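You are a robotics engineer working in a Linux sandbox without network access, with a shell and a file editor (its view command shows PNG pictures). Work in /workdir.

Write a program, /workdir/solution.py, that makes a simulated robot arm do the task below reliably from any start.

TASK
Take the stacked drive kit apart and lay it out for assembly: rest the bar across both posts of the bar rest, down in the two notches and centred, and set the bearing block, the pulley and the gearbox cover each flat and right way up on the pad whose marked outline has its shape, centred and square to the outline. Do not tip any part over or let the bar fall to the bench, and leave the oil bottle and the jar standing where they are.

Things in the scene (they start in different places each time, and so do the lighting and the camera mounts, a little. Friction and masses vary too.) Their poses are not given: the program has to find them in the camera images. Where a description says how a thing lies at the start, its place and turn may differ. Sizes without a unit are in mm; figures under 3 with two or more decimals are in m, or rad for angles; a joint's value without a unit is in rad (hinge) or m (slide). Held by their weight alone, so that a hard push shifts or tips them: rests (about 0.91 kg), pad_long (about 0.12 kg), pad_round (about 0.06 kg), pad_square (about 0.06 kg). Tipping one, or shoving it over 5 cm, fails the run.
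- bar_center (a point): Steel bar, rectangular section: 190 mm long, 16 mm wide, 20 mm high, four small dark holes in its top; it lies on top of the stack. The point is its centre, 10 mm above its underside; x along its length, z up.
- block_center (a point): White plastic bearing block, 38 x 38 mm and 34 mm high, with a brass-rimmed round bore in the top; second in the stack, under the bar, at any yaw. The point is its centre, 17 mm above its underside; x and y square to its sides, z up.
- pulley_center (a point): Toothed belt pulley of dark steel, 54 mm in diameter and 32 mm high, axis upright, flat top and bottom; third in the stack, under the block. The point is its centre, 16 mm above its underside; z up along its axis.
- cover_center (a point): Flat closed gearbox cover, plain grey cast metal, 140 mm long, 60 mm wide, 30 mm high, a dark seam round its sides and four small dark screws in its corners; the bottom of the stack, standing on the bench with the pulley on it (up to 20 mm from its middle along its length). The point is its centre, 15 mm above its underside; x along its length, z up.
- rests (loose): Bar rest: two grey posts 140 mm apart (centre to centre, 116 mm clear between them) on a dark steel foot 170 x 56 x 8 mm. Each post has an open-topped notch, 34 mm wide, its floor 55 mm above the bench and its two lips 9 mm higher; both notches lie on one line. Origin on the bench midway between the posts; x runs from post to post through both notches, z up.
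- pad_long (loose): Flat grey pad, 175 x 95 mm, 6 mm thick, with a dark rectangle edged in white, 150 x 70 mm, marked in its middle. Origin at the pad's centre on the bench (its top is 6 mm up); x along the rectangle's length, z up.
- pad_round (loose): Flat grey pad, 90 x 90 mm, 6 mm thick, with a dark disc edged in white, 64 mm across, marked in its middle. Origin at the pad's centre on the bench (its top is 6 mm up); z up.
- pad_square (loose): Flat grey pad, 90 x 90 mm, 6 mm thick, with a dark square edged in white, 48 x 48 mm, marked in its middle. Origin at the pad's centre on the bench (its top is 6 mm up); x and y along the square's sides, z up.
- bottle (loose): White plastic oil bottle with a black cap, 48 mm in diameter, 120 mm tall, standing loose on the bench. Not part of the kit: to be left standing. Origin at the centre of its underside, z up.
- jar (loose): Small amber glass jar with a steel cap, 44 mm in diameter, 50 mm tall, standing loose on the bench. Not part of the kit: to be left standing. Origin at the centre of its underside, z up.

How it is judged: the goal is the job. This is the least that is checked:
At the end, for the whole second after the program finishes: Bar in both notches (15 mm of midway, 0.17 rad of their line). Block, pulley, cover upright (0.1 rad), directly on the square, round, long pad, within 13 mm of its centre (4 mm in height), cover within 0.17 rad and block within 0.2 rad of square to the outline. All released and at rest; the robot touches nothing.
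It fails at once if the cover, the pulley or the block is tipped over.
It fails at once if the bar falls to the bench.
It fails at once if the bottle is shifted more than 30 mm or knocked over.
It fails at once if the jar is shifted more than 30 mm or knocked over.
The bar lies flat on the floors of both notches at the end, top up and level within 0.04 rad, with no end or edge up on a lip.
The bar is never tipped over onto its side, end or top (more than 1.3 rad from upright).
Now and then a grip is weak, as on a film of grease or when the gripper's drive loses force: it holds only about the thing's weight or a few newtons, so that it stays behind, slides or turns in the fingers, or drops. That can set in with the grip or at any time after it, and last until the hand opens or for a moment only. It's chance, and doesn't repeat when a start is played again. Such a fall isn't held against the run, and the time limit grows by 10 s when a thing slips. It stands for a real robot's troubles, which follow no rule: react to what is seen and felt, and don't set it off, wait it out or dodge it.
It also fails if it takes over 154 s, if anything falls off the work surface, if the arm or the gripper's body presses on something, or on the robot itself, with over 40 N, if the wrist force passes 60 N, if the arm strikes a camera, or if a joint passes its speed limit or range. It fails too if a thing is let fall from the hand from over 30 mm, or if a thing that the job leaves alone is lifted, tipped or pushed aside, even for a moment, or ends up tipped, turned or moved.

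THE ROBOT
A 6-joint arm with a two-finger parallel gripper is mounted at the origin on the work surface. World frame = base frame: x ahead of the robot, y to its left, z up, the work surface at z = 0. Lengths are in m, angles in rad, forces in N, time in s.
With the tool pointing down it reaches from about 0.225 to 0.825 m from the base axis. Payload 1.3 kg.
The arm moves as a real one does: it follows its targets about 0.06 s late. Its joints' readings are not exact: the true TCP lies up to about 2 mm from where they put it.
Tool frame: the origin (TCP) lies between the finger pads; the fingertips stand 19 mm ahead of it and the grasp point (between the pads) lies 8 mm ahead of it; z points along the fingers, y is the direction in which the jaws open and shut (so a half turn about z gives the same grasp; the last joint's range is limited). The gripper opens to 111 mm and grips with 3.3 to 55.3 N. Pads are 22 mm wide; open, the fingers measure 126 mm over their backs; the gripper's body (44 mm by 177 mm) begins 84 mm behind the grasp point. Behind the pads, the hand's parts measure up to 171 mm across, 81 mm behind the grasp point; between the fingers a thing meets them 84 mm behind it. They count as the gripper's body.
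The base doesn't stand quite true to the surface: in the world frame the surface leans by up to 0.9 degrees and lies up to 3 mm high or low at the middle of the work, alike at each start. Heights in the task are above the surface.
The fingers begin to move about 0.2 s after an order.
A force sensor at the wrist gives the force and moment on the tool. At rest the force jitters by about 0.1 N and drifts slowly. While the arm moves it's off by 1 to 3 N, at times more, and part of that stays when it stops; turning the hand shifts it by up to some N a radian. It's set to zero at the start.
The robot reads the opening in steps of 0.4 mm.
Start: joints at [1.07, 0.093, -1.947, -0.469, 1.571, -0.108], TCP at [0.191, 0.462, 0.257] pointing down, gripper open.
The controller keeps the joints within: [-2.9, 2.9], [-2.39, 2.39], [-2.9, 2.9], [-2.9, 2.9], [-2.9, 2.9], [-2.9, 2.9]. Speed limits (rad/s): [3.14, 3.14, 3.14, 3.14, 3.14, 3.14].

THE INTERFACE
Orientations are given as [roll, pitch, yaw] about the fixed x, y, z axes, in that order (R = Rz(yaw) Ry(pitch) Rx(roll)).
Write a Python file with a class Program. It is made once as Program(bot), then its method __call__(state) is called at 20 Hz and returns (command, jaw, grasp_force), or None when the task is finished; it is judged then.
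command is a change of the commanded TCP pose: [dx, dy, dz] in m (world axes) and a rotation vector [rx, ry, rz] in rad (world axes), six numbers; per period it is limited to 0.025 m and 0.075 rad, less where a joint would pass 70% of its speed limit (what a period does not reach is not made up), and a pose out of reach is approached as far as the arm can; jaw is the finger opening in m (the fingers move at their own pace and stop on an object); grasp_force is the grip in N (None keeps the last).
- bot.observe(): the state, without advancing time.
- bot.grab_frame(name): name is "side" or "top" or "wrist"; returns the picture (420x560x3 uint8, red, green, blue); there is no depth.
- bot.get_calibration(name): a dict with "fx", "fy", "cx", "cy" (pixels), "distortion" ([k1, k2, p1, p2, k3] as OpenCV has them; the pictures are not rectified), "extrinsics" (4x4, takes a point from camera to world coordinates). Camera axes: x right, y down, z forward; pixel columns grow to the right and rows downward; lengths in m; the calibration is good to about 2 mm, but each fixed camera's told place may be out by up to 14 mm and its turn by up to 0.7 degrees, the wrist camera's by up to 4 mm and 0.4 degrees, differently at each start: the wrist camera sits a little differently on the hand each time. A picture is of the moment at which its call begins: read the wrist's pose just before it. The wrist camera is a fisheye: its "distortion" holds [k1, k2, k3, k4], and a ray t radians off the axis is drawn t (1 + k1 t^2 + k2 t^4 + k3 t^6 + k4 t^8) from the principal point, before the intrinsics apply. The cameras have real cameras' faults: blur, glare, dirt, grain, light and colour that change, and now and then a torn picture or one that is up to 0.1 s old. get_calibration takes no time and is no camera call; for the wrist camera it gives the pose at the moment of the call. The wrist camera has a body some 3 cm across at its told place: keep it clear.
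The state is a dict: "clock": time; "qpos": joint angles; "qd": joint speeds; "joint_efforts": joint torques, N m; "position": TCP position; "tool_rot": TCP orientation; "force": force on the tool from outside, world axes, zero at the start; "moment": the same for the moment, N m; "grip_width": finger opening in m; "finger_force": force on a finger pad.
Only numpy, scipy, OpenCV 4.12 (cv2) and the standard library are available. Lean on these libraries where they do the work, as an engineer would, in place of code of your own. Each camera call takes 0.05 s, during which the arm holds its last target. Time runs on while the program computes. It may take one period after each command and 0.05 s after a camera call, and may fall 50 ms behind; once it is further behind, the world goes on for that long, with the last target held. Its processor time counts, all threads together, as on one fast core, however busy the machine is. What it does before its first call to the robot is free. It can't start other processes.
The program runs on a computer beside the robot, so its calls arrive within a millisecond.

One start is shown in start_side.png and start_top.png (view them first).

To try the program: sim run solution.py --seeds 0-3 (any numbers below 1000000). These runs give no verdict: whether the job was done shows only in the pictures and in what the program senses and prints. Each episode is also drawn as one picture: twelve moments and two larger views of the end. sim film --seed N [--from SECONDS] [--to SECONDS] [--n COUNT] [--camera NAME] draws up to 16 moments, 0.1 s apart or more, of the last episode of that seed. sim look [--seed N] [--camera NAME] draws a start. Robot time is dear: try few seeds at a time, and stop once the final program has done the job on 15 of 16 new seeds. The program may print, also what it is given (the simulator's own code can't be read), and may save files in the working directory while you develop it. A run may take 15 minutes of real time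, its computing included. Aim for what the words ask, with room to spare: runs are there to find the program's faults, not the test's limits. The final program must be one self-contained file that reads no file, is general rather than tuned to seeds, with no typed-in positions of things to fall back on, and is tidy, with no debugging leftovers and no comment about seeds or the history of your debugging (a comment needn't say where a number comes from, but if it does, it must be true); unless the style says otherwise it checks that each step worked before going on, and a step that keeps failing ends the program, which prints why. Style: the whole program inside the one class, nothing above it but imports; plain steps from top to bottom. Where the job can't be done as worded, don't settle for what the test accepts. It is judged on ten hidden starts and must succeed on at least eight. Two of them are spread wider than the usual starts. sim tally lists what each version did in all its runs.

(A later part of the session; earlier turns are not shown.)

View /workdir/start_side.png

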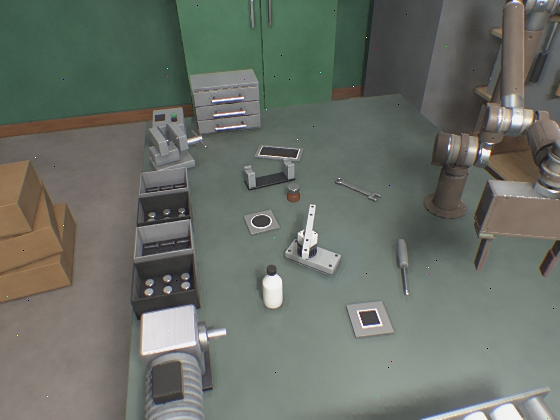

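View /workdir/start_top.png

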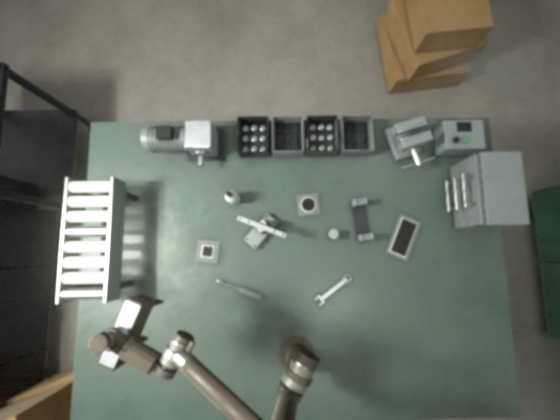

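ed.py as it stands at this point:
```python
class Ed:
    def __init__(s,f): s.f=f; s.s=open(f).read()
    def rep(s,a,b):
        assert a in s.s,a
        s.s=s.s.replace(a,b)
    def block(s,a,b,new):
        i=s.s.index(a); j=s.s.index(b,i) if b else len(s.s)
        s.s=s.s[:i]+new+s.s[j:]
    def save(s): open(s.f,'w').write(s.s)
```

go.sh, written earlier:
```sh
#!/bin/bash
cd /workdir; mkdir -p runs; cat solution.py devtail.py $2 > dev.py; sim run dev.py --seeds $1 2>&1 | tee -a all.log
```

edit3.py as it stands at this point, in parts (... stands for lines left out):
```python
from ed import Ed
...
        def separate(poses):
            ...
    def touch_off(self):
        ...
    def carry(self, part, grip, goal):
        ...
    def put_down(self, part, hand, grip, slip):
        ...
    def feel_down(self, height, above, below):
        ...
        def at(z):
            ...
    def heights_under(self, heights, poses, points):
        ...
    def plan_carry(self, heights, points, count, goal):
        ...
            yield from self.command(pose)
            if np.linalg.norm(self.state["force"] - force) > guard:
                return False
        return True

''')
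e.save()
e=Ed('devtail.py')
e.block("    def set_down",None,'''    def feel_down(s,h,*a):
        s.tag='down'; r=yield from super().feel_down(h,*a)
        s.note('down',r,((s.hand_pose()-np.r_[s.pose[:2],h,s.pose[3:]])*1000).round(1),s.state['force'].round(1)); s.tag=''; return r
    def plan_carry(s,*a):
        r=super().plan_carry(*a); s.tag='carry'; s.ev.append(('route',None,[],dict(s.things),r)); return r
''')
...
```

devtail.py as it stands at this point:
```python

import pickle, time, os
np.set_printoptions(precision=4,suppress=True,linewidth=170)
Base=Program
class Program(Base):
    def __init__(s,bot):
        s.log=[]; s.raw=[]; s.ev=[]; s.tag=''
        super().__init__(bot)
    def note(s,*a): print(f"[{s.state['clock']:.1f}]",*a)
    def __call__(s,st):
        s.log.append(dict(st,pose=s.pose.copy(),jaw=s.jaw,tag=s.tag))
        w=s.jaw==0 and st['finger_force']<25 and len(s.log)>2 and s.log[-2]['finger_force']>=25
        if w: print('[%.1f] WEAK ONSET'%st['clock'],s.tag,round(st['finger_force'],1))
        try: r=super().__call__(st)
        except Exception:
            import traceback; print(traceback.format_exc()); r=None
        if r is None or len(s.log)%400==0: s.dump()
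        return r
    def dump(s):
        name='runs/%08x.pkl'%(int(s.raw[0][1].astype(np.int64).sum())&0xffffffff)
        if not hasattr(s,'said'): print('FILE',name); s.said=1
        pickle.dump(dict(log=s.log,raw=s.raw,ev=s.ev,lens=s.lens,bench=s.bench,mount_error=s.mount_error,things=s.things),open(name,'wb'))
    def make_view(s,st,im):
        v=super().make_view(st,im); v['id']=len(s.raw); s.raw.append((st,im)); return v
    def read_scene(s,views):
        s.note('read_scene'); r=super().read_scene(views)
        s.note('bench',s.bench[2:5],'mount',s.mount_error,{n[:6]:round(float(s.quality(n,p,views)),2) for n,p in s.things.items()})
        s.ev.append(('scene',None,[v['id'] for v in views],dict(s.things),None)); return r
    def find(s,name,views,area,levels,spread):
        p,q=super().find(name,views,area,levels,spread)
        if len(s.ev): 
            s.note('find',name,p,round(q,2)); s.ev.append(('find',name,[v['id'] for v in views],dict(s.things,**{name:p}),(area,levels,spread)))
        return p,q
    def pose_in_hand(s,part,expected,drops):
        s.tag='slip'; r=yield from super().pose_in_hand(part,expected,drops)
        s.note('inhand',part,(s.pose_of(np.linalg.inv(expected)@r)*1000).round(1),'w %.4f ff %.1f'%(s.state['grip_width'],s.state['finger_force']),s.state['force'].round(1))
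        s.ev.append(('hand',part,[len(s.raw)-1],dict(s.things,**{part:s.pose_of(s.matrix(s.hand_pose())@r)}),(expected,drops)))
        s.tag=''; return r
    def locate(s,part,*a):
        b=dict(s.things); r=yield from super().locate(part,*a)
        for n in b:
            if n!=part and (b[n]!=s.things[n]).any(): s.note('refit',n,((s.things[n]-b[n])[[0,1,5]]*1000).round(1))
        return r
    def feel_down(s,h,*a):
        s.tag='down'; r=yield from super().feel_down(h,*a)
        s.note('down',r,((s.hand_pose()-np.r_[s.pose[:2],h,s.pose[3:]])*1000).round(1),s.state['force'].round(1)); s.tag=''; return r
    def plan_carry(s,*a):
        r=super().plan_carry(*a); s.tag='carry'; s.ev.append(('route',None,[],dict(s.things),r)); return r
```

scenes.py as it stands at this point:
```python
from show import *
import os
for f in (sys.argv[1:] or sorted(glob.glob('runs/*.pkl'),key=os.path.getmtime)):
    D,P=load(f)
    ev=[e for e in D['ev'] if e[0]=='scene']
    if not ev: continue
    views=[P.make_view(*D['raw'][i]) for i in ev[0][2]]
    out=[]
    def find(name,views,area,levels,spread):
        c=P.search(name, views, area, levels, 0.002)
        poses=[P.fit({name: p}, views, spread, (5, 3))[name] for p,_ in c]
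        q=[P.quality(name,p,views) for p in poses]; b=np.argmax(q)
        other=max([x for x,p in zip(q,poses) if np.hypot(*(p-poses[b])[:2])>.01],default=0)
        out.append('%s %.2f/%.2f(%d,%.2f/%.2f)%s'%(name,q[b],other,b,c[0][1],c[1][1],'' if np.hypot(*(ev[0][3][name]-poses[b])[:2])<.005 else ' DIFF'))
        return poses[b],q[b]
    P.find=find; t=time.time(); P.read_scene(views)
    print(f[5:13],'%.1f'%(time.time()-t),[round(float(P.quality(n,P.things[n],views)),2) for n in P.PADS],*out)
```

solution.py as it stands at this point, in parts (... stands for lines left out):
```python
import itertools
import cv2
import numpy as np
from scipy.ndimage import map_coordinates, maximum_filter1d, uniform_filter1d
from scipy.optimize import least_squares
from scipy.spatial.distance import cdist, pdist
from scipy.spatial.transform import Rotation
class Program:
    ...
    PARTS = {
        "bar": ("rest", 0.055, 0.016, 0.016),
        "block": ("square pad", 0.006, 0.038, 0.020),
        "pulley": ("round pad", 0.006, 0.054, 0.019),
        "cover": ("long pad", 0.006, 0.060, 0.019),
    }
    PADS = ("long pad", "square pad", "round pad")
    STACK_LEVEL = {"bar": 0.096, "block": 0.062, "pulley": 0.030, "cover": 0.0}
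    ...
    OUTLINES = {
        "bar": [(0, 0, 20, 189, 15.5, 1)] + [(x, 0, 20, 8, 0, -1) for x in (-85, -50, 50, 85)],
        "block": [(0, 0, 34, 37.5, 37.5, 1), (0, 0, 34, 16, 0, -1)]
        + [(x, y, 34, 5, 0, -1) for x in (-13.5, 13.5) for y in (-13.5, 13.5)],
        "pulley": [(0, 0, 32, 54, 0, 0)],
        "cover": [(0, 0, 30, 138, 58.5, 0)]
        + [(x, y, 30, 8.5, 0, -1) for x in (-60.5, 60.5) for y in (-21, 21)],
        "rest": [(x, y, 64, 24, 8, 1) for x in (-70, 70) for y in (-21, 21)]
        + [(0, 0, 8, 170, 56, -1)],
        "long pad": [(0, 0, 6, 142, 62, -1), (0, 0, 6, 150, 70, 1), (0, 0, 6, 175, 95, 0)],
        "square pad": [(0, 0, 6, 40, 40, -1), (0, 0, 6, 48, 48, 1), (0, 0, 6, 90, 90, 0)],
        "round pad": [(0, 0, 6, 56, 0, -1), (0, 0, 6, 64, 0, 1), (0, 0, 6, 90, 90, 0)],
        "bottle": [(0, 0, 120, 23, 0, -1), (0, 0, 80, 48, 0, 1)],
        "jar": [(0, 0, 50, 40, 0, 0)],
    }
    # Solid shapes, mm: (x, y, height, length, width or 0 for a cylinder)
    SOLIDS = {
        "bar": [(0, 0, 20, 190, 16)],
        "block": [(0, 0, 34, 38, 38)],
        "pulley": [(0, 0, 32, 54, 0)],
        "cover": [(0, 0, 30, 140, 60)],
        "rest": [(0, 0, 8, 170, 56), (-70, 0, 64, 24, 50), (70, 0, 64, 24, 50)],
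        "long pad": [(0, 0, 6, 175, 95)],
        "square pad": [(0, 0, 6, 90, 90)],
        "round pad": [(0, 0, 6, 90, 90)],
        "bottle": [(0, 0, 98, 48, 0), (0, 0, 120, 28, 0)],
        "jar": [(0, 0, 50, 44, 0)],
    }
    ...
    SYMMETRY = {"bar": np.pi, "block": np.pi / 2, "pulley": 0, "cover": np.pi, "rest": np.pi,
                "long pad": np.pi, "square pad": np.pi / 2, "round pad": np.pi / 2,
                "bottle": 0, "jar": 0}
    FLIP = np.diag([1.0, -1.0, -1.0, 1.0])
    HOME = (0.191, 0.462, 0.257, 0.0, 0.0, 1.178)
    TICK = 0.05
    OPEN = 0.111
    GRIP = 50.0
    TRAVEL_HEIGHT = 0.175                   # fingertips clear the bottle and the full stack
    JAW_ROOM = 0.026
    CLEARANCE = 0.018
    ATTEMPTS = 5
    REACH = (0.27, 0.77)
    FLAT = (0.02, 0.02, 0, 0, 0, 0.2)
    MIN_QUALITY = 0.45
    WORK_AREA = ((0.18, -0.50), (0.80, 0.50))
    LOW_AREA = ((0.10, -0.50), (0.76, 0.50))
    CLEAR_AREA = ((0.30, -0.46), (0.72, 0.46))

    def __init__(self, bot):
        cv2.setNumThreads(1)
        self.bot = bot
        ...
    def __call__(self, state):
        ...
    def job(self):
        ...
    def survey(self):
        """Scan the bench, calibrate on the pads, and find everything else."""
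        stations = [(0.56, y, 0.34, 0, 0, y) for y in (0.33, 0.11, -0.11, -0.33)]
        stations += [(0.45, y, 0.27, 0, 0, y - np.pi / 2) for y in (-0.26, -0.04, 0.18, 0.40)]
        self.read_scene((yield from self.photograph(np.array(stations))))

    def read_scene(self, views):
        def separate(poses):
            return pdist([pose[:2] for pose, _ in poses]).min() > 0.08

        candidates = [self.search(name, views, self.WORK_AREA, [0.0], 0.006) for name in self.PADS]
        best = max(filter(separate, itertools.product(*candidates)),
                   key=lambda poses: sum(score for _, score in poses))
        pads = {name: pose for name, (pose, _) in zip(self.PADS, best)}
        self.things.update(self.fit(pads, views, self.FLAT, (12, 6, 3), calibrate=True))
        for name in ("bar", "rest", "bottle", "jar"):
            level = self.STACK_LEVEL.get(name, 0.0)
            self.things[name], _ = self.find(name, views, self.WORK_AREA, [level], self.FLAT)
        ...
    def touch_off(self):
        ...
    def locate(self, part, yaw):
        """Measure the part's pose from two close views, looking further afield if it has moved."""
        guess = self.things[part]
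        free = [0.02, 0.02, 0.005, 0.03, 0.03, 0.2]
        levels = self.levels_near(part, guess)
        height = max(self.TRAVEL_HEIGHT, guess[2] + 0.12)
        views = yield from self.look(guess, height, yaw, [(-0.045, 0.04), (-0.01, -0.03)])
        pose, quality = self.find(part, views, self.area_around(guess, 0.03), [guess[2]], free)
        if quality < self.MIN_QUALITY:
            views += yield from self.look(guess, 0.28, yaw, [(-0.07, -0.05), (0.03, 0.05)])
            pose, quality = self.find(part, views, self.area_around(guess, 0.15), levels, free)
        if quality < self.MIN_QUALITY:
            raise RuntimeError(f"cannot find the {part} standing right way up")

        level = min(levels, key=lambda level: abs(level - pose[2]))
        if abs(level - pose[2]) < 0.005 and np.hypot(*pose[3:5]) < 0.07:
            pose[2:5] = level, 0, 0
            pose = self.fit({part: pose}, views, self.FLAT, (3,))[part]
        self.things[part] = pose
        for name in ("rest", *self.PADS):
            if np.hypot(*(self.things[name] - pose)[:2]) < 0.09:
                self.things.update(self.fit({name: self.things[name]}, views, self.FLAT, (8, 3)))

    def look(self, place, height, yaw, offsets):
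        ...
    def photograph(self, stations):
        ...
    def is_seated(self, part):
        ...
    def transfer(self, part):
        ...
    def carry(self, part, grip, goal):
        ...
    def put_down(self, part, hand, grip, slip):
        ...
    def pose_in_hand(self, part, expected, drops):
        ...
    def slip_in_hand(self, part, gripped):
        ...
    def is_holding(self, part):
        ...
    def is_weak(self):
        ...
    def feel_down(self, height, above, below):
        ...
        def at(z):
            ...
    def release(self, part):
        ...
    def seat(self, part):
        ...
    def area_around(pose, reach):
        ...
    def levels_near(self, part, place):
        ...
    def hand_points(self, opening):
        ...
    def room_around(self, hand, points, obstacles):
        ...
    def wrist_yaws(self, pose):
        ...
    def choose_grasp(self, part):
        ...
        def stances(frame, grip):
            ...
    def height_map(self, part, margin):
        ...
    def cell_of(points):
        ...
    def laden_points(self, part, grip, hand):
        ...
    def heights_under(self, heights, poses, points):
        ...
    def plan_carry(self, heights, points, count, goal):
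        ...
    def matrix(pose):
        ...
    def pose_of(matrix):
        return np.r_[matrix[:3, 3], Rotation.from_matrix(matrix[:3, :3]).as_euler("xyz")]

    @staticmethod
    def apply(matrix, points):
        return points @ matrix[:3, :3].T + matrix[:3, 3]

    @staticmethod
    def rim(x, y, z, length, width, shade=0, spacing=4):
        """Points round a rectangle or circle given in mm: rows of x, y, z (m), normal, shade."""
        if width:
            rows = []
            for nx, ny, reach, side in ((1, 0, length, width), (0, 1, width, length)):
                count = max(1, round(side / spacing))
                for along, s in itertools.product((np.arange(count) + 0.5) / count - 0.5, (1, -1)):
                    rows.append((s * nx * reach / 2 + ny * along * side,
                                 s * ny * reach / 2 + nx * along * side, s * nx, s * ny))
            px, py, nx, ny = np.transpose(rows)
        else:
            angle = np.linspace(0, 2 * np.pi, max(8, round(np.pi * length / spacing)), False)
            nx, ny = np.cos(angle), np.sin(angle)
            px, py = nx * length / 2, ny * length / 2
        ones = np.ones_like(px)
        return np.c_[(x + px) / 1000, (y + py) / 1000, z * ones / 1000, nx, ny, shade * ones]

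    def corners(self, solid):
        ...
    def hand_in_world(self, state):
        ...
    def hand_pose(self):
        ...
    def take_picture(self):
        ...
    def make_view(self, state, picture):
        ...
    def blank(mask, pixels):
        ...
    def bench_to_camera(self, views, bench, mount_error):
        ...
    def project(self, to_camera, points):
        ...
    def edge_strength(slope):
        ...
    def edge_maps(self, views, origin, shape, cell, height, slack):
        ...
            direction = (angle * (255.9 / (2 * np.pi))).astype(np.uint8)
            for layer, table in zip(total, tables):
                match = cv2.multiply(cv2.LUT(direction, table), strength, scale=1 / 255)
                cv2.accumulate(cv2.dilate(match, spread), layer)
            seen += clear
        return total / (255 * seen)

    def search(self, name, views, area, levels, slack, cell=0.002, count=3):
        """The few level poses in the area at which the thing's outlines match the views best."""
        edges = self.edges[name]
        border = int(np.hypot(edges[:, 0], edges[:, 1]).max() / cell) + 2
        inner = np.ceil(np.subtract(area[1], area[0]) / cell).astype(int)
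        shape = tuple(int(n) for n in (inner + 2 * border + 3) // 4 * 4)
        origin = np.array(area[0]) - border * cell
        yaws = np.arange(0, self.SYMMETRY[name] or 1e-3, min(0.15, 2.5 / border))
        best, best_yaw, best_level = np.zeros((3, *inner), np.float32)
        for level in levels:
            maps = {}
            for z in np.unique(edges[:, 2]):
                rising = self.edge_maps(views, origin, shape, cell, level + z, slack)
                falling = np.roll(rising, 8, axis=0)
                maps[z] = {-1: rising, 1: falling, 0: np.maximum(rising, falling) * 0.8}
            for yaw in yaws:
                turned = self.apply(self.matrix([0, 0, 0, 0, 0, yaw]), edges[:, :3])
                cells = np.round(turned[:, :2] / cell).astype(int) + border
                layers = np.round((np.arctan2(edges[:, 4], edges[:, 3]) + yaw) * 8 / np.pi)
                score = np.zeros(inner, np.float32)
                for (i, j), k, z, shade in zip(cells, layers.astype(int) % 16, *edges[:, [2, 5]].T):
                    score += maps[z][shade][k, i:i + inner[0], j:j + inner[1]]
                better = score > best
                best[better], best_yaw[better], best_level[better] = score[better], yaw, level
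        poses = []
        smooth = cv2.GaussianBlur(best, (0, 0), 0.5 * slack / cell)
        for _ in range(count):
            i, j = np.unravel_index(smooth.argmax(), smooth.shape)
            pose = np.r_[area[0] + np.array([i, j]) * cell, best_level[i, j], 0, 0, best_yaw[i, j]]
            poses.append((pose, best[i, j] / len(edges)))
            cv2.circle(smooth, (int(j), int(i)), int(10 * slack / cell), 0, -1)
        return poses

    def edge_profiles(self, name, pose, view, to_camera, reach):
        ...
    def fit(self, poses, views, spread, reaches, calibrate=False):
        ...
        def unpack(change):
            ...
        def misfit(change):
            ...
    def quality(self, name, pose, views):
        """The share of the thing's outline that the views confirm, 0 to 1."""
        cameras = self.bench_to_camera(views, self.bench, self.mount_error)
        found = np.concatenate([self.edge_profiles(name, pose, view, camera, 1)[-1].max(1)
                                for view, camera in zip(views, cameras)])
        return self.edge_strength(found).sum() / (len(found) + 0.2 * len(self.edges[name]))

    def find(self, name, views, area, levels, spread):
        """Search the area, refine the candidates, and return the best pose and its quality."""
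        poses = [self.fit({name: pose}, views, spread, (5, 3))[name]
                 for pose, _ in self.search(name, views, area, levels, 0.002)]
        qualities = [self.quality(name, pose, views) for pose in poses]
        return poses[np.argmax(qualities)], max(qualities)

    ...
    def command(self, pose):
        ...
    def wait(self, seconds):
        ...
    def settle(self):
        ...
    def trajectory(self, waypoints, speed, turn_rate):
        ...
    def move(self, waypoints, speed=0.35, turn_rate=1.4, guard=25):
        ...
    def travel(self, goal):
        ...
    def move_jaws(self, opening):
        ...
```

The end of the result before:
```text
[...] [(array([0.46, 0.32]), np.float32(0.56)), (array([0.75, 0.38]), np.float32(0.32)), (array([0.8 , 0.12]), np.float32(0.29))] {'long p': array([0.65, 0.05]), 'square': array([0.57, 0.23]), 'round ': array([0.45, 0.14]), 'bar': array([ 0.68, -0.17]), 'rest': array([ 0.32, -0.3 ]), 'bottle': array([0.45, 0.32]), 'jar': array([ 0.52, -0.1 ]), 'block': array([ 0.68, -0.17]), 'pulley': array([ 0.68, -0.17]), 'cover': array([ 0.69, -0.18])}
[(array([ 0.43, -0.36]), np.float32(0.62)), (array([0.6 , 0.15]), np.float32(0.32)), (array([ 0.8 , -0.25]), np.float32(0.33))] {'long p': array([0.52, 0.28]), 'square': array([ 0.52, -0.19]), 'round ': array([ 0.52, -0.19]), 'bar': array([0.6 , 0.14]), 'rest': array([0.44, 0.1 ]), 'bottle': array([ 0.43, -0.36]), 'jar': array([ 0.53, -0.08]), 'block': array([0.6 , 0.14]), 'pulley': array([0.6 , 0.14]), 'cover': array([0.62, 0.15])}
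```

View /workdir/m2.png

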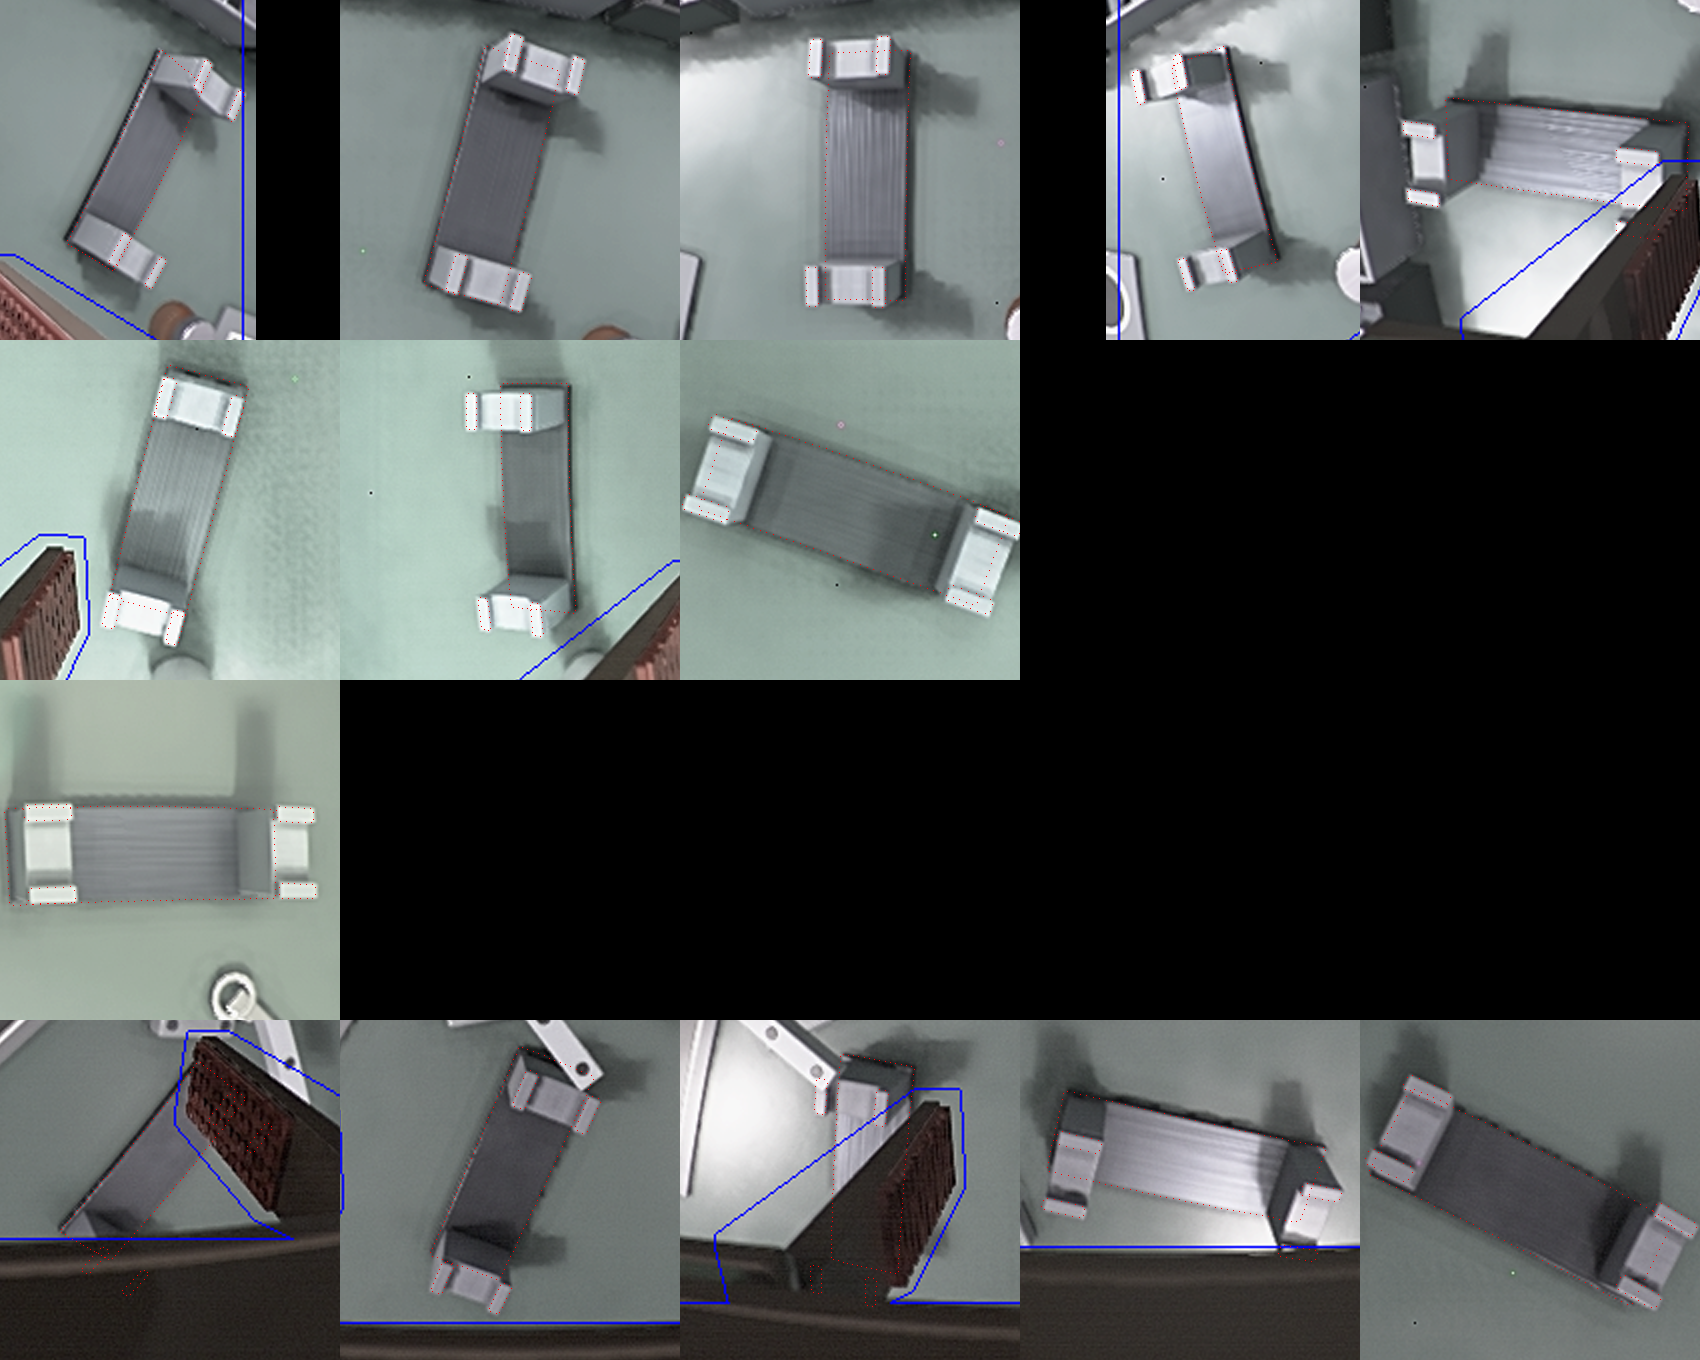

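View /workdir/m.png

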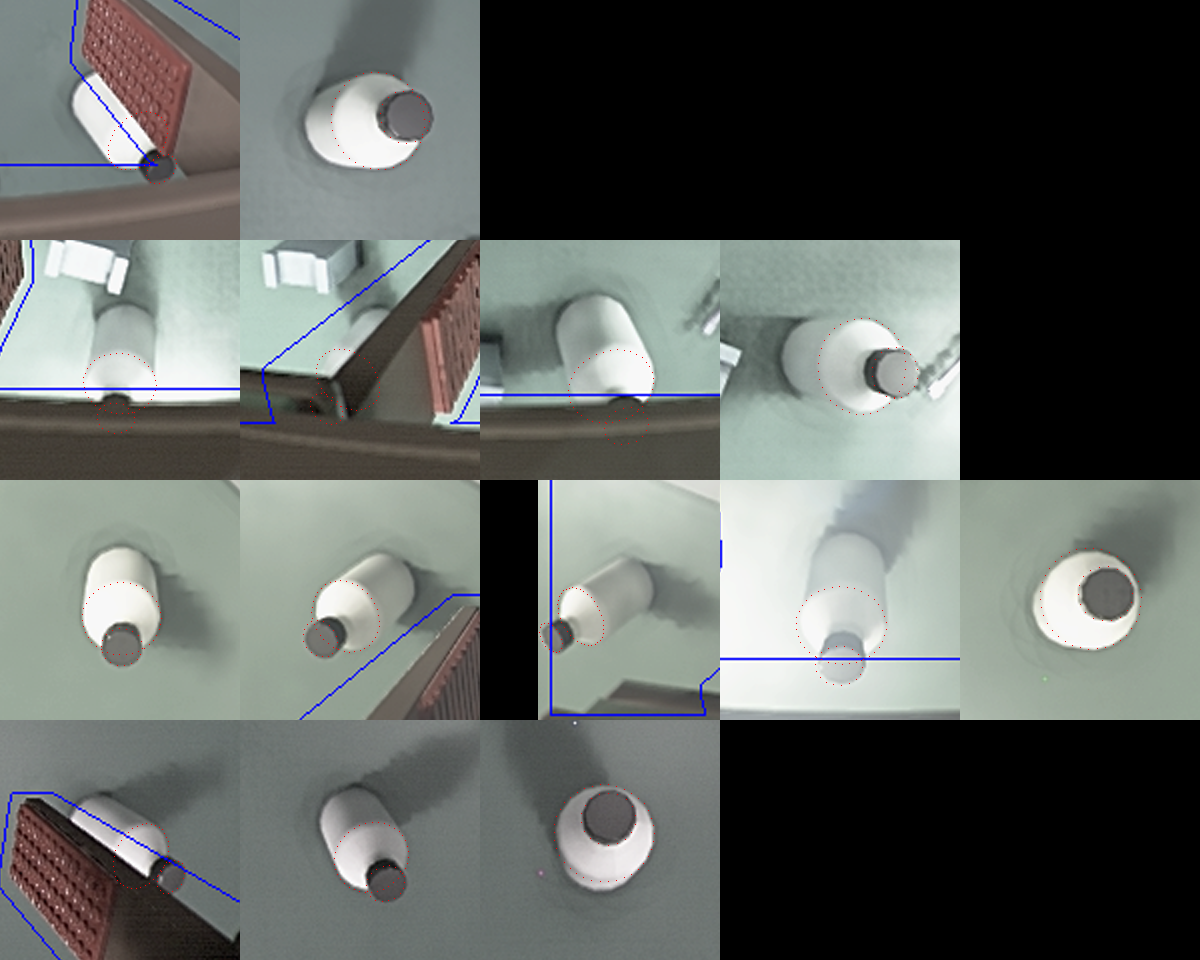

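```bash
cd /workdir; cat > edit4.py <<'E'
from ed import Ed
e=Ed('solution.py'); rep,block=e.rep,e.block
block('        "rest": [(x, y, 64','        "long pad": [(0, 0, 6, 142','''        "rest": [(0, 0, 8, 116, 56, 0, "y")] + [shape for x in (-70, 70) for shape in (
            (x, 0, 55, 24, 34, 1, "x"), (x, 0, 64, 24, 50, 1, "y"), (x, 0, 64, 24, 34, -1, "y"),
            (x, 21, 64, 24, 8, 1, "x"), (x, -21, 64, 24, 8, 1, "x"))],
''')
rep("def rim(x, y, z, length, width, shade=0, spacing=4):","def rim(x, y, z, length, width, shade=0, facing=\"xy\", spacing=4):")
rep("""            for nx, ny, reach, side in ((1, 0, length, width), (0, 1, width, length)):
""","""            for axis in facing:
                nx, ny, reach, side = (1, 0, length, width) if axis == "x" else (0, 1, width, length)
""")
rep("    WORK_AREA = ((0.18, -0.50), (0.80, 0.50))","    WORK_AREA = ((0.20, -0.48), (0.75, 0.48))")
rep("""        stations = [(0.56, y, 0.34, 0, 0, y) for y in (0.33, 0.11, -0.11, -0.33)]
        stations += [(0.45, y, 0.27, 0, 0, y - np.pi / 2) for y in (-0.26, -0.04, 0.18, 0.40)]
""","""        stations = [(0.55, y, 0.35, 0, 0, y) for y in (0.33, 0.11, -0.11, -0.33)]
        stations += [(0.38, y, 0.29, 0, 0, y - np.pi / 2) for y in (-0.33, -0.15, 0.05, 0.25, 0.42)]
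""")
rep("""        poses = []
        smooth = cv2.GaussianBlur(best, (0, 0), 0.5 * slack / cell)
""","""        poses = []
        smooth = cv2.GaussianBlur(best, (0, 0), 0.5 * slack / cell)
        for pose in taken:
            i, j = ((pose[:2] - area[0]) / cell).astype(int)
            cv2.circle(smooth, (int(j), int(i)), int(0.05 / cell), 0, -1)
""")
rep("levels, slack, cell=0.002, count=3)","levels, slack, taken=(), cell=0.002, count=3)")
rep("def find(self, name, views, area, levels, spread):","def find(self, name, views, area, levels, spread, taken=()):")
rep("self.search(name, views, area, levels, 0.002)]","self.search(name, views, area, levels, 0.002, taken)]")
rep("qualities = [self.quality(name, pose, views) for pose in poses]","qualities = [self.quality(name, pose, views) * (pose[2] > -0.006) for pose in poses]")
rep("""self.find(name, views, self.WORK_AREA, [level], self.FLAT)""","""self.find(name, views, self.WORK_AREA, [level], self.FLAT,
                                             taken=self.things.values())""")
rep("self.area_around(guess, 0.03), [guess[2]], free)","self.area_around(guess, 0.03), levels, free)")
rep("MIN_QUALITY = 0.45","MIN_QUALITY = 0.5")
e.save()
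e=Ed('devtail.py')
e.rep("def find(s,name,views,area,levels,spread):","def find(s,name,views,area,levels,spread,**k):"); e.rep("super().find(name,views,area,levels,spread)","super().find(name,views,area,levels,spread,**k)")
e.save()
e=Ed('scenes.py')
e.rep("levels,spread):","levels,spread,taken=()):"); e.rep("levels, 0.002)","levels, 0.002,taken)"); e.save()
E
python3 edit4.py; python3 scenes.py; ./go.sh 5-8
```

```text
02c69fec 3.6 [0.92, 0.9, 0.92] bar 0.91/0.64(0,0.80/0.59) rest 0.71/0.38(0,0.45/0.26) bottle 0.55/0.31(0,0.50/0.30) jar 0.93/0.44(0,0.66/0.33) cover 0.86/0.45(0,0.56/0.29)
03cd23b7 5.7 [0.92, 0.93, 0.92] bar 0.83/0.58(0,0.71/0.50) rest 0.81/0.36(0,0.61/0.34) bottle 0.60/0.39(0,0.48/0.29) jar 0.90/0.39(0,0.63/0.39) cover 0.82/0.48(0,0.53/0.30)
046bc7b2 5.3 [0.87, 0.87, 0.86] bar 0.81/0.56(0,0.65/0.46) rest 0.84/0.41(0,0.64/0.28) bottle 0.42/0.33(0,0.37/0.29) jar 0.90/0.59(0,0.65/0.35) cover 0.81/0.41(0,0.51/0.27)
048718a9 3.2 [0.81, 0.82, 0.83] bar 0.79/0.60(0,0.68/0.47) rest 0.76/0.38(0,0.48/0.24) bottle 0.62/0.33(0,0.56/0.28) jar 0.87/0.42(0,0.58/0.34) cover 0.85/0.37(0,0.52/0.27)
02a8eb2e 3.3 [0.87, 0.92, 0.84] bar 0.90/0.63(0,0.79/0.59) rest 0.78/0.35(0,0.56/0.29) bottle 0.73/0.34(0,0.60/0.29) jar 0.93/0.31(0,0.69/0.36) cover 0.87/0.47(0,0.56/0.29)
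seed 5: ran (79.83 s, 3.73 s of it while the program computed)
  peaks (forces smoothed over 0.04 s; joint_speed as a share of its limit): {'wrist_N': 5.75, 'joint_speed': 0.49}
  printed:
    [14.5] read_scene
    [14.5] bench [-0.0007  0.0095 -0.0022] mount [-0.0031  0.003  -0.0003  0.0011  0.0075 -0.0163] {'long p': 0.88, 'square': 0.93, 'round ': 0.85, 'bar': 0.89, 'rest': 0.78, 'bottle': 0.69, 'jar': 0.93, 'cover': 0.86, 'block': 0.33, 'pulley': 0.82}
    [21.8] down True [ 1.5  0.9  0.8  1.1 -5.8  0.2] [-0.5 -1.4  5.6]
    FILE runs/02b49a23.pkl
    [25.5] find bar [0.6035 0.1424 0.0956 0.0039 0.0009 0.7877] 0.85
    [28.3] inhand bar [-0.4  2.1  0.6 -0.  -5.4  2.9] w 0.0158 ff 49.9 [ 0.2 -0.3 -0.6]
    [29.0] inhand bar [  0.4  -0.1  -2.2   0.  -23.9   2.4] w 0.0158 ff 49.9 [ 0.1 -0.6 -3.3]
    [31.4] inhand bar [-0.4 -0.2  2.6  0.  14.4  3.2] w 0.0158 ff 49.9 [ 0.9 -0.4 -2.7]
    [32.7] down True [ 1.7  0.7  0.4  4.  -4.4  2.9] [-0.7 -1.1  4.2]
    [36.1] find bar [ 0.4442  0.1057  0.0552  0.0125 -0.0017  2.8914] 0.89
    [36.1] refit rest [0.1 0.7 0.2]
    bar: -1.1, -1.8, 0.0 mm and 0.011 rad from its seat
    [38.7] find block [ 0.6039  0.1469  0.0618 -0.0171 -0.0211  1.3439] 0.89
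    [41.4] inhand block [ -0.1   1.   -0.7   0.  -14.4   3.3] w 0.0378 ff 50.0 [ 0.7 -0.8 -0.3]
    [42.1] inhand block [ 0.1  0.   0.1  0.  -3.   2.8] w 0.0378 ff 50.0 [ 0.5 -0.6 -1.8]
    [45.0] inhand block [ 0.1  0.   0.   0.  -2.5  0.5] w 0.0378 ff 50.0 [ 0.4 -0.7 -1.9]
    [46.3] down True [ 1.6 -0.7  0.6 -0.5 -5.2  0.1] [-0.7  0.   4.8]
    [50.2] find block [ 0.5237 -0.1911  0.0057 -0.0025 -0.0123  1.2624] 0.88
    [50.2] refit square pad [0.1 0.1 1. ]
    block: 1.1, -0.7, 0.0 mm and 0.010 rad from its seat
    [53.5] find pulley [ 0.6033  0.1435  0.029  -0.0232  0.0151  0.0332] 0.8
    [56.2] inhand pulley [ -0.6   0.8  -1.3   0.  -18.8  -0.1] w 0.0533 ff 50.0 [ 0.4 -0.8 -0.7]
    [56.9] inhand pulley [-0.1  0.2 -0.4 -0.   8.   0. ] w 0.0533 ff 50.0 [ 0.9 -0.7 -3.3]
    [59.8] inhand pulley [ 0.1  0.2  0.6  0.   4.3 -0. ] w 0.0533 ff 50.0 [ 0.3 -0.7 -3.1]
    [61.2] down True [ 1.8  0.7  0.   3.4 -6.1  0.3] [-0.5 -1.7  3.3]
    [64.9] find pulley [ 0.5026  0.451   0.0082 -0.0108  0.0152 -0.0002] 0.8
    [64.9] refit round pad [-1.5 -1.6  2.2]
    pulley: 4.4, 1.4, 0.0 mm and 0.000 rad from its seat
    [67.9] find cover [ 0.6177  0.1504 -0.0004 -0.0171 -0.0033  0.3123] 0.88
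    [70.6] inhand cover [ 0.2  1.7  0.2 -0.  -9.   1.3] w 0.0598 ff 49.9 [ 0.5 -0.5 -0.4]
    [71.3] inhand cover [ 0.2 -0.  -0.9  0.  -7.4  0.8] w 0.0598 ff 49.9 [ 0.1  0.  -4.8]
    [72.9] inhand cover [  0.4  -0.6  -3.3   0.  -18.1   0.6] w 0.0598 ff 49.9 [ 0.5 -0.8 -4.2]
    [74.3] down True [ 1.9  0.9  0.5  6.  -2.9  3.5] [-0.4 -1.6  3. ]
    [78.3] find cover [0.5252 0.2845 0.0046 0.0094 0.0164 2.6998] 0.83
    [78.3] refit long pad [ 0.7 -0.   0.3]
    cover: 0.1, -2.1, 0.0 mm and 0.008 rad from its seat
    Done: all four parts are laid out.
seed 6: ran (95.3 s, 3.5 s of it while the program computed)
  peaks (forces smoothed over 0.04 s; joint_speed as a share of its limit): {'wrist_N': 6.66, 'joint_speed': 0.46}
  printed:
    [14.6] read_scene
    [14.6] bench [ 0.001   0.0096 -0.0035] mount [-0.0026  0.0008  0.0014  0.005   0.0068 -0.0111] {'long p': 0.82, 'square': 0.9, 'round ': 0.92, 'bar': 0.85, 'rest': 0.82, 'bottle': 0.52, 'jar': 0.93, 'cover': 0.9, 'block': 0.23, 'pulley': 0.49}
    [21.5] down True [ 1.7  0.  -1.1  5.2 -0.  -0.1] [-2.2 -2.1  5.6]
    FILE runs/0465fc09.pkl
    [24.5] find bar [ 0.4903  0.0981  0.0955 -0.0095 -0.0039  1.7933] 0.85
    [27.1] WEAK ONSET slip 18.9
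    [27.2] inhand bar [-0.6  0.4 -1.3  0.  18.2  8.1] w 0.0158 ff 15.3 [-0.5 -2.  -0.5]
    bar: the grip is weak
    [30.7] find bar [ 0.4909  0.0981  0.0954 -0.0007 -0.0037  1.8101] 0.84
    bar: 71.7, -475.7, 41.0 mm and -1.293 rad from its seat
    [33.4] inhand bar [-0.4  0.3 -1.8  0.   9.5  6.2] w 0.0158 ff 49.9 [-0.7 -1.9 -0.5]
    [34.2] inhand bar [  0.3  -0.4  -2.1  -0.1 -13.5   4.6] w 0.0158 ff 49.9 [-0.1 -1.9 -3. ]
    [38.4] inhand bar [-0.2  0.7  2.6 -0.   7.1  1.2] w 0.0158 ff 49.9 [ 0.5 -1.3 -3. ]
    [39.8] down True [ 2.1 -1.1  0.5 -3.6 -6.9  0. ] [-1.1  0.1  4. ]
    [43.7] find bar [ 0.5464 -0.3805  0.055   0.0226 -0.0043  3.112 ] 0.83
    [43.7] refit rest [-1.  -0.6 -0.5]
    bar: -2.8, -0.7, 0.0 mm and 0.010 rad from its seat
    [47.1] find block [ 0.4853  0.1009  0.0608 -0.0043 -0.0113  0.5244] 0.86
    [50.0] inhand block [ -0.2   0.5  -0.4  -0.  -23.5   1.7] w 0.0378 ff 49.9 [ 0.3 -0.3 -0.7]
    [50.8] inhand block [ 0.1  0.1  0.1  0.  -2.8  0.9] w 0.0378 ff 49.9 [ 0.5 -0.3 -1.7]
    [52.6] inhand block [-0.1  0.  -0.2 -0.  -0.9 -0.5] w 0.0378 ff 49.9 [ 0.6 -0.4 -1.6]
    [53.9] down True [ 1.7  0.3  0.2 -1.  -5.1 -0.1] [-1.2 -0.9  3.8]
    [57.7] find block [0.5927 0.253  0.0056 0.0129 0.0008 0.4293] 0.82
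    [57.7] refit square pad [-0.1 -0.4  1.4]
    block: 0.7, 1.1, 0.0 mm and 0.003 rad from its seat
    [60.4] find pulley [ 0.4834  0.099   0.0292 -0.0329  0.023   0.005 ] 0.71
    [63.1] inhand pulley [-0.1  0.4 -0.6  0.   4.5  0. ] w 0.0533 ff 50.0 [ 0.6 -0.5 -0.7]
    [63.8] inhand pulley [-0.1  0.4  0.3 -0.  13.1 -0. ] w 0.0533 ff 50.0 [ 0.1 -0.3 -2.7]
    [65.2] inhand pulley [ 0.   0.3  0.3  0.  15.2  0. ] w 0.0533 ff 50.0 [ 0.1 -0.1 -2.3]
    [66.5] down True [ 2.   0.2  0.3 -1.9 -5.6  0.8] [-0.9 -0.5  2.9]
    [70.4] find pulley [ 0.62    0.117   0.002  -0.0268 -0.0036 -0.0022] 0.7
    [70.4] refit round pad [-2.7 -0.6  0.3]
    pulley: 3.2, 0.6, -6.0 mm and 0.000 rad from its seat
    [73.2] inhand pulley [ 0.7  0.7  5.4  0.  34.2  0.1] w 0.0533 ff 50.0 [ 0.5 -0.2 -0.6]
    [73.9] inhand pulley [-0.1  0.1  0.2  0.  -3.2  0. ] w 0.0533 ff 50.0 [ 0.1 -0.  -2.6]
    [74.8] inhand pulley [ 0.1 -0.   0.9 -0.   5.8  0. ] w 0.0533 ff 50.0 [ 0.5 -0.3 -2.5]
    [76.5] down False [ 0.4 -0.3 -4.5 -0.  -0.  -0.2] [ 0.4  0.1 -2.7]
    [80.4] find pulley [ 0.6177  0.1174  0.008  -0.0205  0.0202 -0.0075] 0.73
    [80.4] refit round pad [ 0.1 -0.3  1. ]
    pulley: 1.1, 1.2, 0.0 mm and 0.000 rad from its seat
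    [82.7] find cover [ 0.4844  0.1016 -0.0003 -0.012  -0.0082  1.3335] 0.87
    [85.5] inhand cover [  0.3   1.2  -0.6  -0.  -15.1  -0.2] w 0.0598 ff 49.9 [ 0.   0.4 -0.1]
    [86.2] inhand cover [-0.2 -0.  -0.2  0.  -2.9  0.9] w 0.0598 ff 49.9 [-0.7  0.4 -5.7]
    [88.8] inhand cover [ 0.2 -0.2 -1.1  0.  -8.8  1.8] w 0.0598 ff 49.9 [ 0.3 -0.8 -5.7]
    [90.2] down True [ 1.2  1.4  0.2  5.6 -2.9  6.1] [-1.1 -2.   2.8]
    [93.7] find cover [ 0.3737  0.3892  0.0042 -0.0228  0.0087  2.9826] 0.81
    [93.7] refit long pad [-0.2 -0.   1. ]
    cover: -0.0, -2.2, 0.0 mm and 0.006 rad from its seat
    Done: all four parts are laid out.
seed 7: ran (89.98 s, 4.23 s of it while the program computed)
  peaks (forces smoothed over 0.04 s; joint_speed as a share of its limit): {'wrist_N': 6.62, 'joint_speed': 0.49}
  printed:
    [14.5] read_scene
    [14.5] bench [ 0.0004  0.0089 -0.0018] mount [-0.0004  0.0014  0.0006  0.0076  0.0045 -0.0092] {'long p': 0.89, 'square': 0.88, 'round ': 0.89, 'bar': 0.83, 'rest': 0.84, 'bottle': 0.52, 'jar': 0.92, 'cover': 0.85, 'block': 0.21, 'pulley': 0.6}
    [23.2] down True [ 2.3 -0.1  0.6  7.4 -0.5  0.3] [-2.8  0.3  6.5]
    FILE runs/0427e960.pkl
    [26.8] find bar [ 0.3567 -0.3895  0.0954 -0.0034 -0.0076  1.4242] 0.82
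    [29.4] inhand bar [-0.7  2.1  2.2  0.  24.3  6.1] w 0.0158 ff 50.0 [-1.2 -0.8 -0.8]
    [30.3] inhand bar [  0.3  -0.3  -2.6  -0.1 -16.6   2.9] w 0.0158 ff 50.0 [-1.6 -0.8 -2.3]
    [35.6] inhand bar [  0.4  -0.7  -1.5  -0.  -11.9   2. ] w 0.0158 ff 50.0 [-0.1 -0.9 -2.8]
    [36.9] down True [ 1.9  0.2  0.6 -0.1 -5.6 -0.3] [-1.7 -1.2  2.3]
    [40.3] find bar [ 0.4619  0.2595  0.0548 -0.0149  0.0014  0.3057] 0.9
    [40.3] refit rest [-0.9  0.5 -2.2]
    bar: 2.6, 0.1, 0.0 mm and 0.012 rad from its seat
    [44.7] find block [ 0.356  -0.3961  0.0613 -0.0036 -0.0177  0.4139] 0.85
    [48.0] inhand block [  0.3   1.   -2.2   0.  -34.4  -0. ] w 0.0378 ff 49.9 [ 0.  -0.6 -0.6]
    [48.7] inhand block [  0.5   0.    0.3  -0.  -11.9  -0. ] w 0.0378 ff 49.9 [-0.1 -0.3 -1.7]
    [52.9] inhand block [ 0.4  0.1  1.2 -0.  12.3 -0.5] w 0.0378 ff 49.9 [-0.2  0.1 -2.2]
    [54.2] down True [ 1.8 -0.1  0.9 -5.2 -1.3  0. ] [-2.  -0.2  4.1]
    [57.7] find block [ 0.6064  0.146   0.0057 -0.0108  0.0041  1.3123] 0.77
    [57.7] refit square pad [-0.9 -0.7 -1.2]
    block: 1.8, -1.7, 0.0 mm and 0.002 rad from its seat
    [61.6] find pulley [ 0.3572 -0.3973  0.0303 -0.0478  0.0156  0.0115] 0.71
    [64.5] inhand pulley [ 0.1  1.4 -0.2  0.  17.6  0. ] w 0.0533 ff 50.0 [ 0.1 -0.5 -0.9]
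    [65.2] inhand pulley [-0.1  0.   0.  -0.   5.2 -0. ] w 0.0533 ff 50.0 [ 0.2 -0.6 -3.6]
    [67.8] inhand pulley [ 0.  -0.  -0.1 -0.   5.   0. ] w 0.0533 ff 50.0 [-0.1 -0.8 -3.6]
    [69.1] down True [ 1.7 -0.8  1.1 -4.7 -2.4  0.6] [-1.  -0.1  1. ]
    [73.1] find pulley [ 0.6348 -0.2438  0.0068 -0.0237  0.007  -0.0013] 0.78
    [73.1] refit round pad [-4.   0.4 -1.5]
    pulley: 5.1, -1.5, 0.0 mm and 0.000 rad from its seat
    [76.0] find cover [ 0.3545 -0.3987  0.0001 -0.0126 -0.0062  0.5787] 0.87
    [78.8] inhand cover [ -0.9   1.7  -1.   -0.  -13.6  -0.4] w 0.0598 ff 49.9 [ 0.3 -0.6 -0.2]
    [79.5] inhand cover [-0.1  0.  -0.2 -0.  -5.  -1. ] w 0.0598 ff 49.9 [-0.1 -0.8 -5.3]
    [83.3] inhand cover [-0.5 -0.7 -4.  -0.   8.  -0.6] w 0.0598 ff 50.0 [-0.1 -0.8 -5. ]
    [84.6] down True [ 2.3 -0.   1.1 -2.  -6.6  5. ] [-1.5 -0.6  1.5]
    [88.3] find cover [ 0.5774 -0.0109  0.0061  0.0011  0.0067  0.3365] 0.83
    [88.3] refit long pad [-0.2 -0.  -1.2]
    cover: 0.6, 0.9, 0.0 mm and 0.015 rad from its seat
    Done: all four parts are laid out.
seed 8: ran (89.13 s, 3.73 s of it while the program computed)
  peaks (forces smoothed over 0.04 s; joint_speed as a share of its limit): {'wrist_N': 5.34, 'joint_speed': 0.6}
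  printed:
    [14.5] read_scene
    [14.5] bench [-0.0002  0.0091 -0.0039] mount [-0.0003 -0.0003 -0.0004  0.0034  0.0046 -0.0166] {'long p': 0.9, 'square': 0.83, 'round ': 0.91, 'bar': 0.73, 'rest': 0.84, 'bottle': 0.56, 'jar': 0.91, 'cover': 0.84, 'block': 0.42, 'pulley': 0.64}
    [21.2] down True [ 1.5  0.7 -0.3  3.9  4.1  0.9] [-0.1  1.7  5. ]
    FILE runs/0456396b.pkl
    [24.5] find bar [ 0.4738  0.1089  0.0961  0.0054 -0.004   2.2851] 0.84
    [27.2] inhand bar [-0.2  0.8 -0.2  0.   8.3  7.4] w 0.0158 ff 49.9 [-0.1  2.5 -0.6]
    [27.9] inhand bar [  0.6  -0.4  -3.2  -0.1 -28.7   5. ] w 0.0158 ff 49.9 [-0.2  2.5 -2.9]
    [31.9] inhand bar [  0.2   0.2  -0.7  -0.1 -15.2   8.9] w 0.0158 ff 50.0 [-0.5  1.4 -3. ]
    [33.2] down True [ 1.2 -0.4  0.3 -1.3 -3.3  0. ] [-1.2  2.  -0.4]
    [37.0] find bar [ 0.6197 -0.3669  0.0555 -0.022  -0.0002  0.1076] 0.86
    [37.0] refit rest [-0.5 -0.2 -2.3]
    bar: 1.9, 0.6, 0.0 mm and 0.017 rad from its seat
    [40.6] find block [0.4748 0.11   0.0618 0.0043 0.009  0.1259] 0.87
    [43.2] inhand block [ -0.2   1.   -0.4   0.  -13.8   1.9] w 0.0378 ff 50.0 [-0.7  1.1 -0.4]
    [43.9] inhand block [ 0.1  0.1  0.2  0.  -0.9  1.7] w 0.0378 ff 50.0 [-0.6  1.1 -1.9]
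    [46.2] inhand block [0.3 0.  0.3 0.  0.3 0.4] w 0.0378 ff 50.0 [ 0.1  1.6 -2. ]
    [47.4] down True [ 1.1  0.3  0.4  2.2 -2.3  0. ] [-1.3  1.3  2.7]
    [51.1] find block [ 0.3472  0.2838  0.0064  0.014  -0.0012  1.2907] 0.88
    [51.1] refit square pad [0.5 0.5 0.9]
    block: 0.9, 0.3, 0.0 mm and 0.006 rad from its seat
    [53.3] find pulley [ 0.473   0.1098  0.0294  0.0142  0.0424 -0.0031] 0.79
    [56.0] inhand pulley [-0.3  0.9 -0.4 -0.  -0.2 -0. ] w 0.0533 ff 50.0 [-0.2  1.6 -0.7]
    [56.7] WEAK ONSET slip 21.0
    [57.0] inhand pulley [-0.1  0.2 -3.  -0.  11.5 -0. ] w 0.0533 ff 50.0 [-0.   1.9 -3.4]
    [59.0] inhand pulley [ 0.3  0.1 -2.5 -0.  14.3 -0. ] w 0.0533 ff 50.0 [ 0.4  1.9 -3.4]
    [60.2] down True [ 2.1  0.5  3.4  4.  -4.8 -3.3] [-1.1  1.4  2.2]
    [64.1] find pulley [ 0.5419  0.3505  0.0029  0.0238  0.0342 -0.0138] 0.79
    [64.1] refit round pad [-1.7 -1.5 -2.3]
    pulley: 3.9, -1.0, -6.0 mm and 0.000 rad from its seat
    [66.9] inhand pulley [ 0.2  0.8  4.3 -0.   2.4 -0. ] w 0.0533 ff 50.0 [ 0.   1.7 -0.8]
    [67.6] inhand pulley [0.1 0.1 0.4 0.  5.1 0. ] w 0.0533 ff 50.0 [-0.4  1.4 -3.9]
    [68.3] inhand pulley [ 0.2  0.2  1.  -0.  20.6 -0. ] w 0.0533 ff 50.0 [-0.   2.  -3.3]
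    [70.0] down False [ 0.5 -0.3 -4.5  0.1  0.1 -0.5] [ 0.1  1.9 -3.1]
    [73.9] find pulley [0.5401 0.3478 0.0056 0.0085 0.0415 0.0058] 0.81
    [73.9] refit round pad [-0.   0.1 -1.4]
    pulley: 1.2, -0.9, 0.0 mm and 0.000 rad from its seat
    [76.4] find cover [ 0.4731  0.1127  0.0006 -0.0112  0.0016  1.9055] 0.88
    [79.2] inhand cover [ 0.1  1.6  1.6  0.  -0.2  2.8] w 0.0598 ff 50.0 [ 0.6  2.1 -1. ]
    [79.9] inhand cover [ 0.  -0.1 -0.9 -0.  -4.2  0.6] w 0.0598 ff 50.0 [ 0.6  2.5 -4.3]
    [82.3] inhand cover [  0.6   0.   -0.3   0.  -10.4  -0.8] w 0.0598 ff 50.0 [-0.5  1.3 -4.1]
    [83.7] down True [ 2.   0.2  0.3  2.1 -5.9  0.3] [-1.8  1.8  2.3]
    [87.6] find cover [ 0.6073 -0.0441  0.0054 -0.0265  0.0088  3.0217] 0.86
    [87.6] refit long pad [ 0.  -0.2  0.3]
    cover: -1.2, -1.5, 0.0 mm and 0.005 rad from its seat
    Done: all four parts are laid out.
seed 5 drawn, picture: /workdir/pics/film_13_5.png
seed 6 drawn, picture: /workdir/pics/film_13_6.png
seed 7 drawn, picture: /workdir/pics/film_13_7.png
seed 8 drawn, picture: /workdir/pics/film_13_8.png
4 run
```

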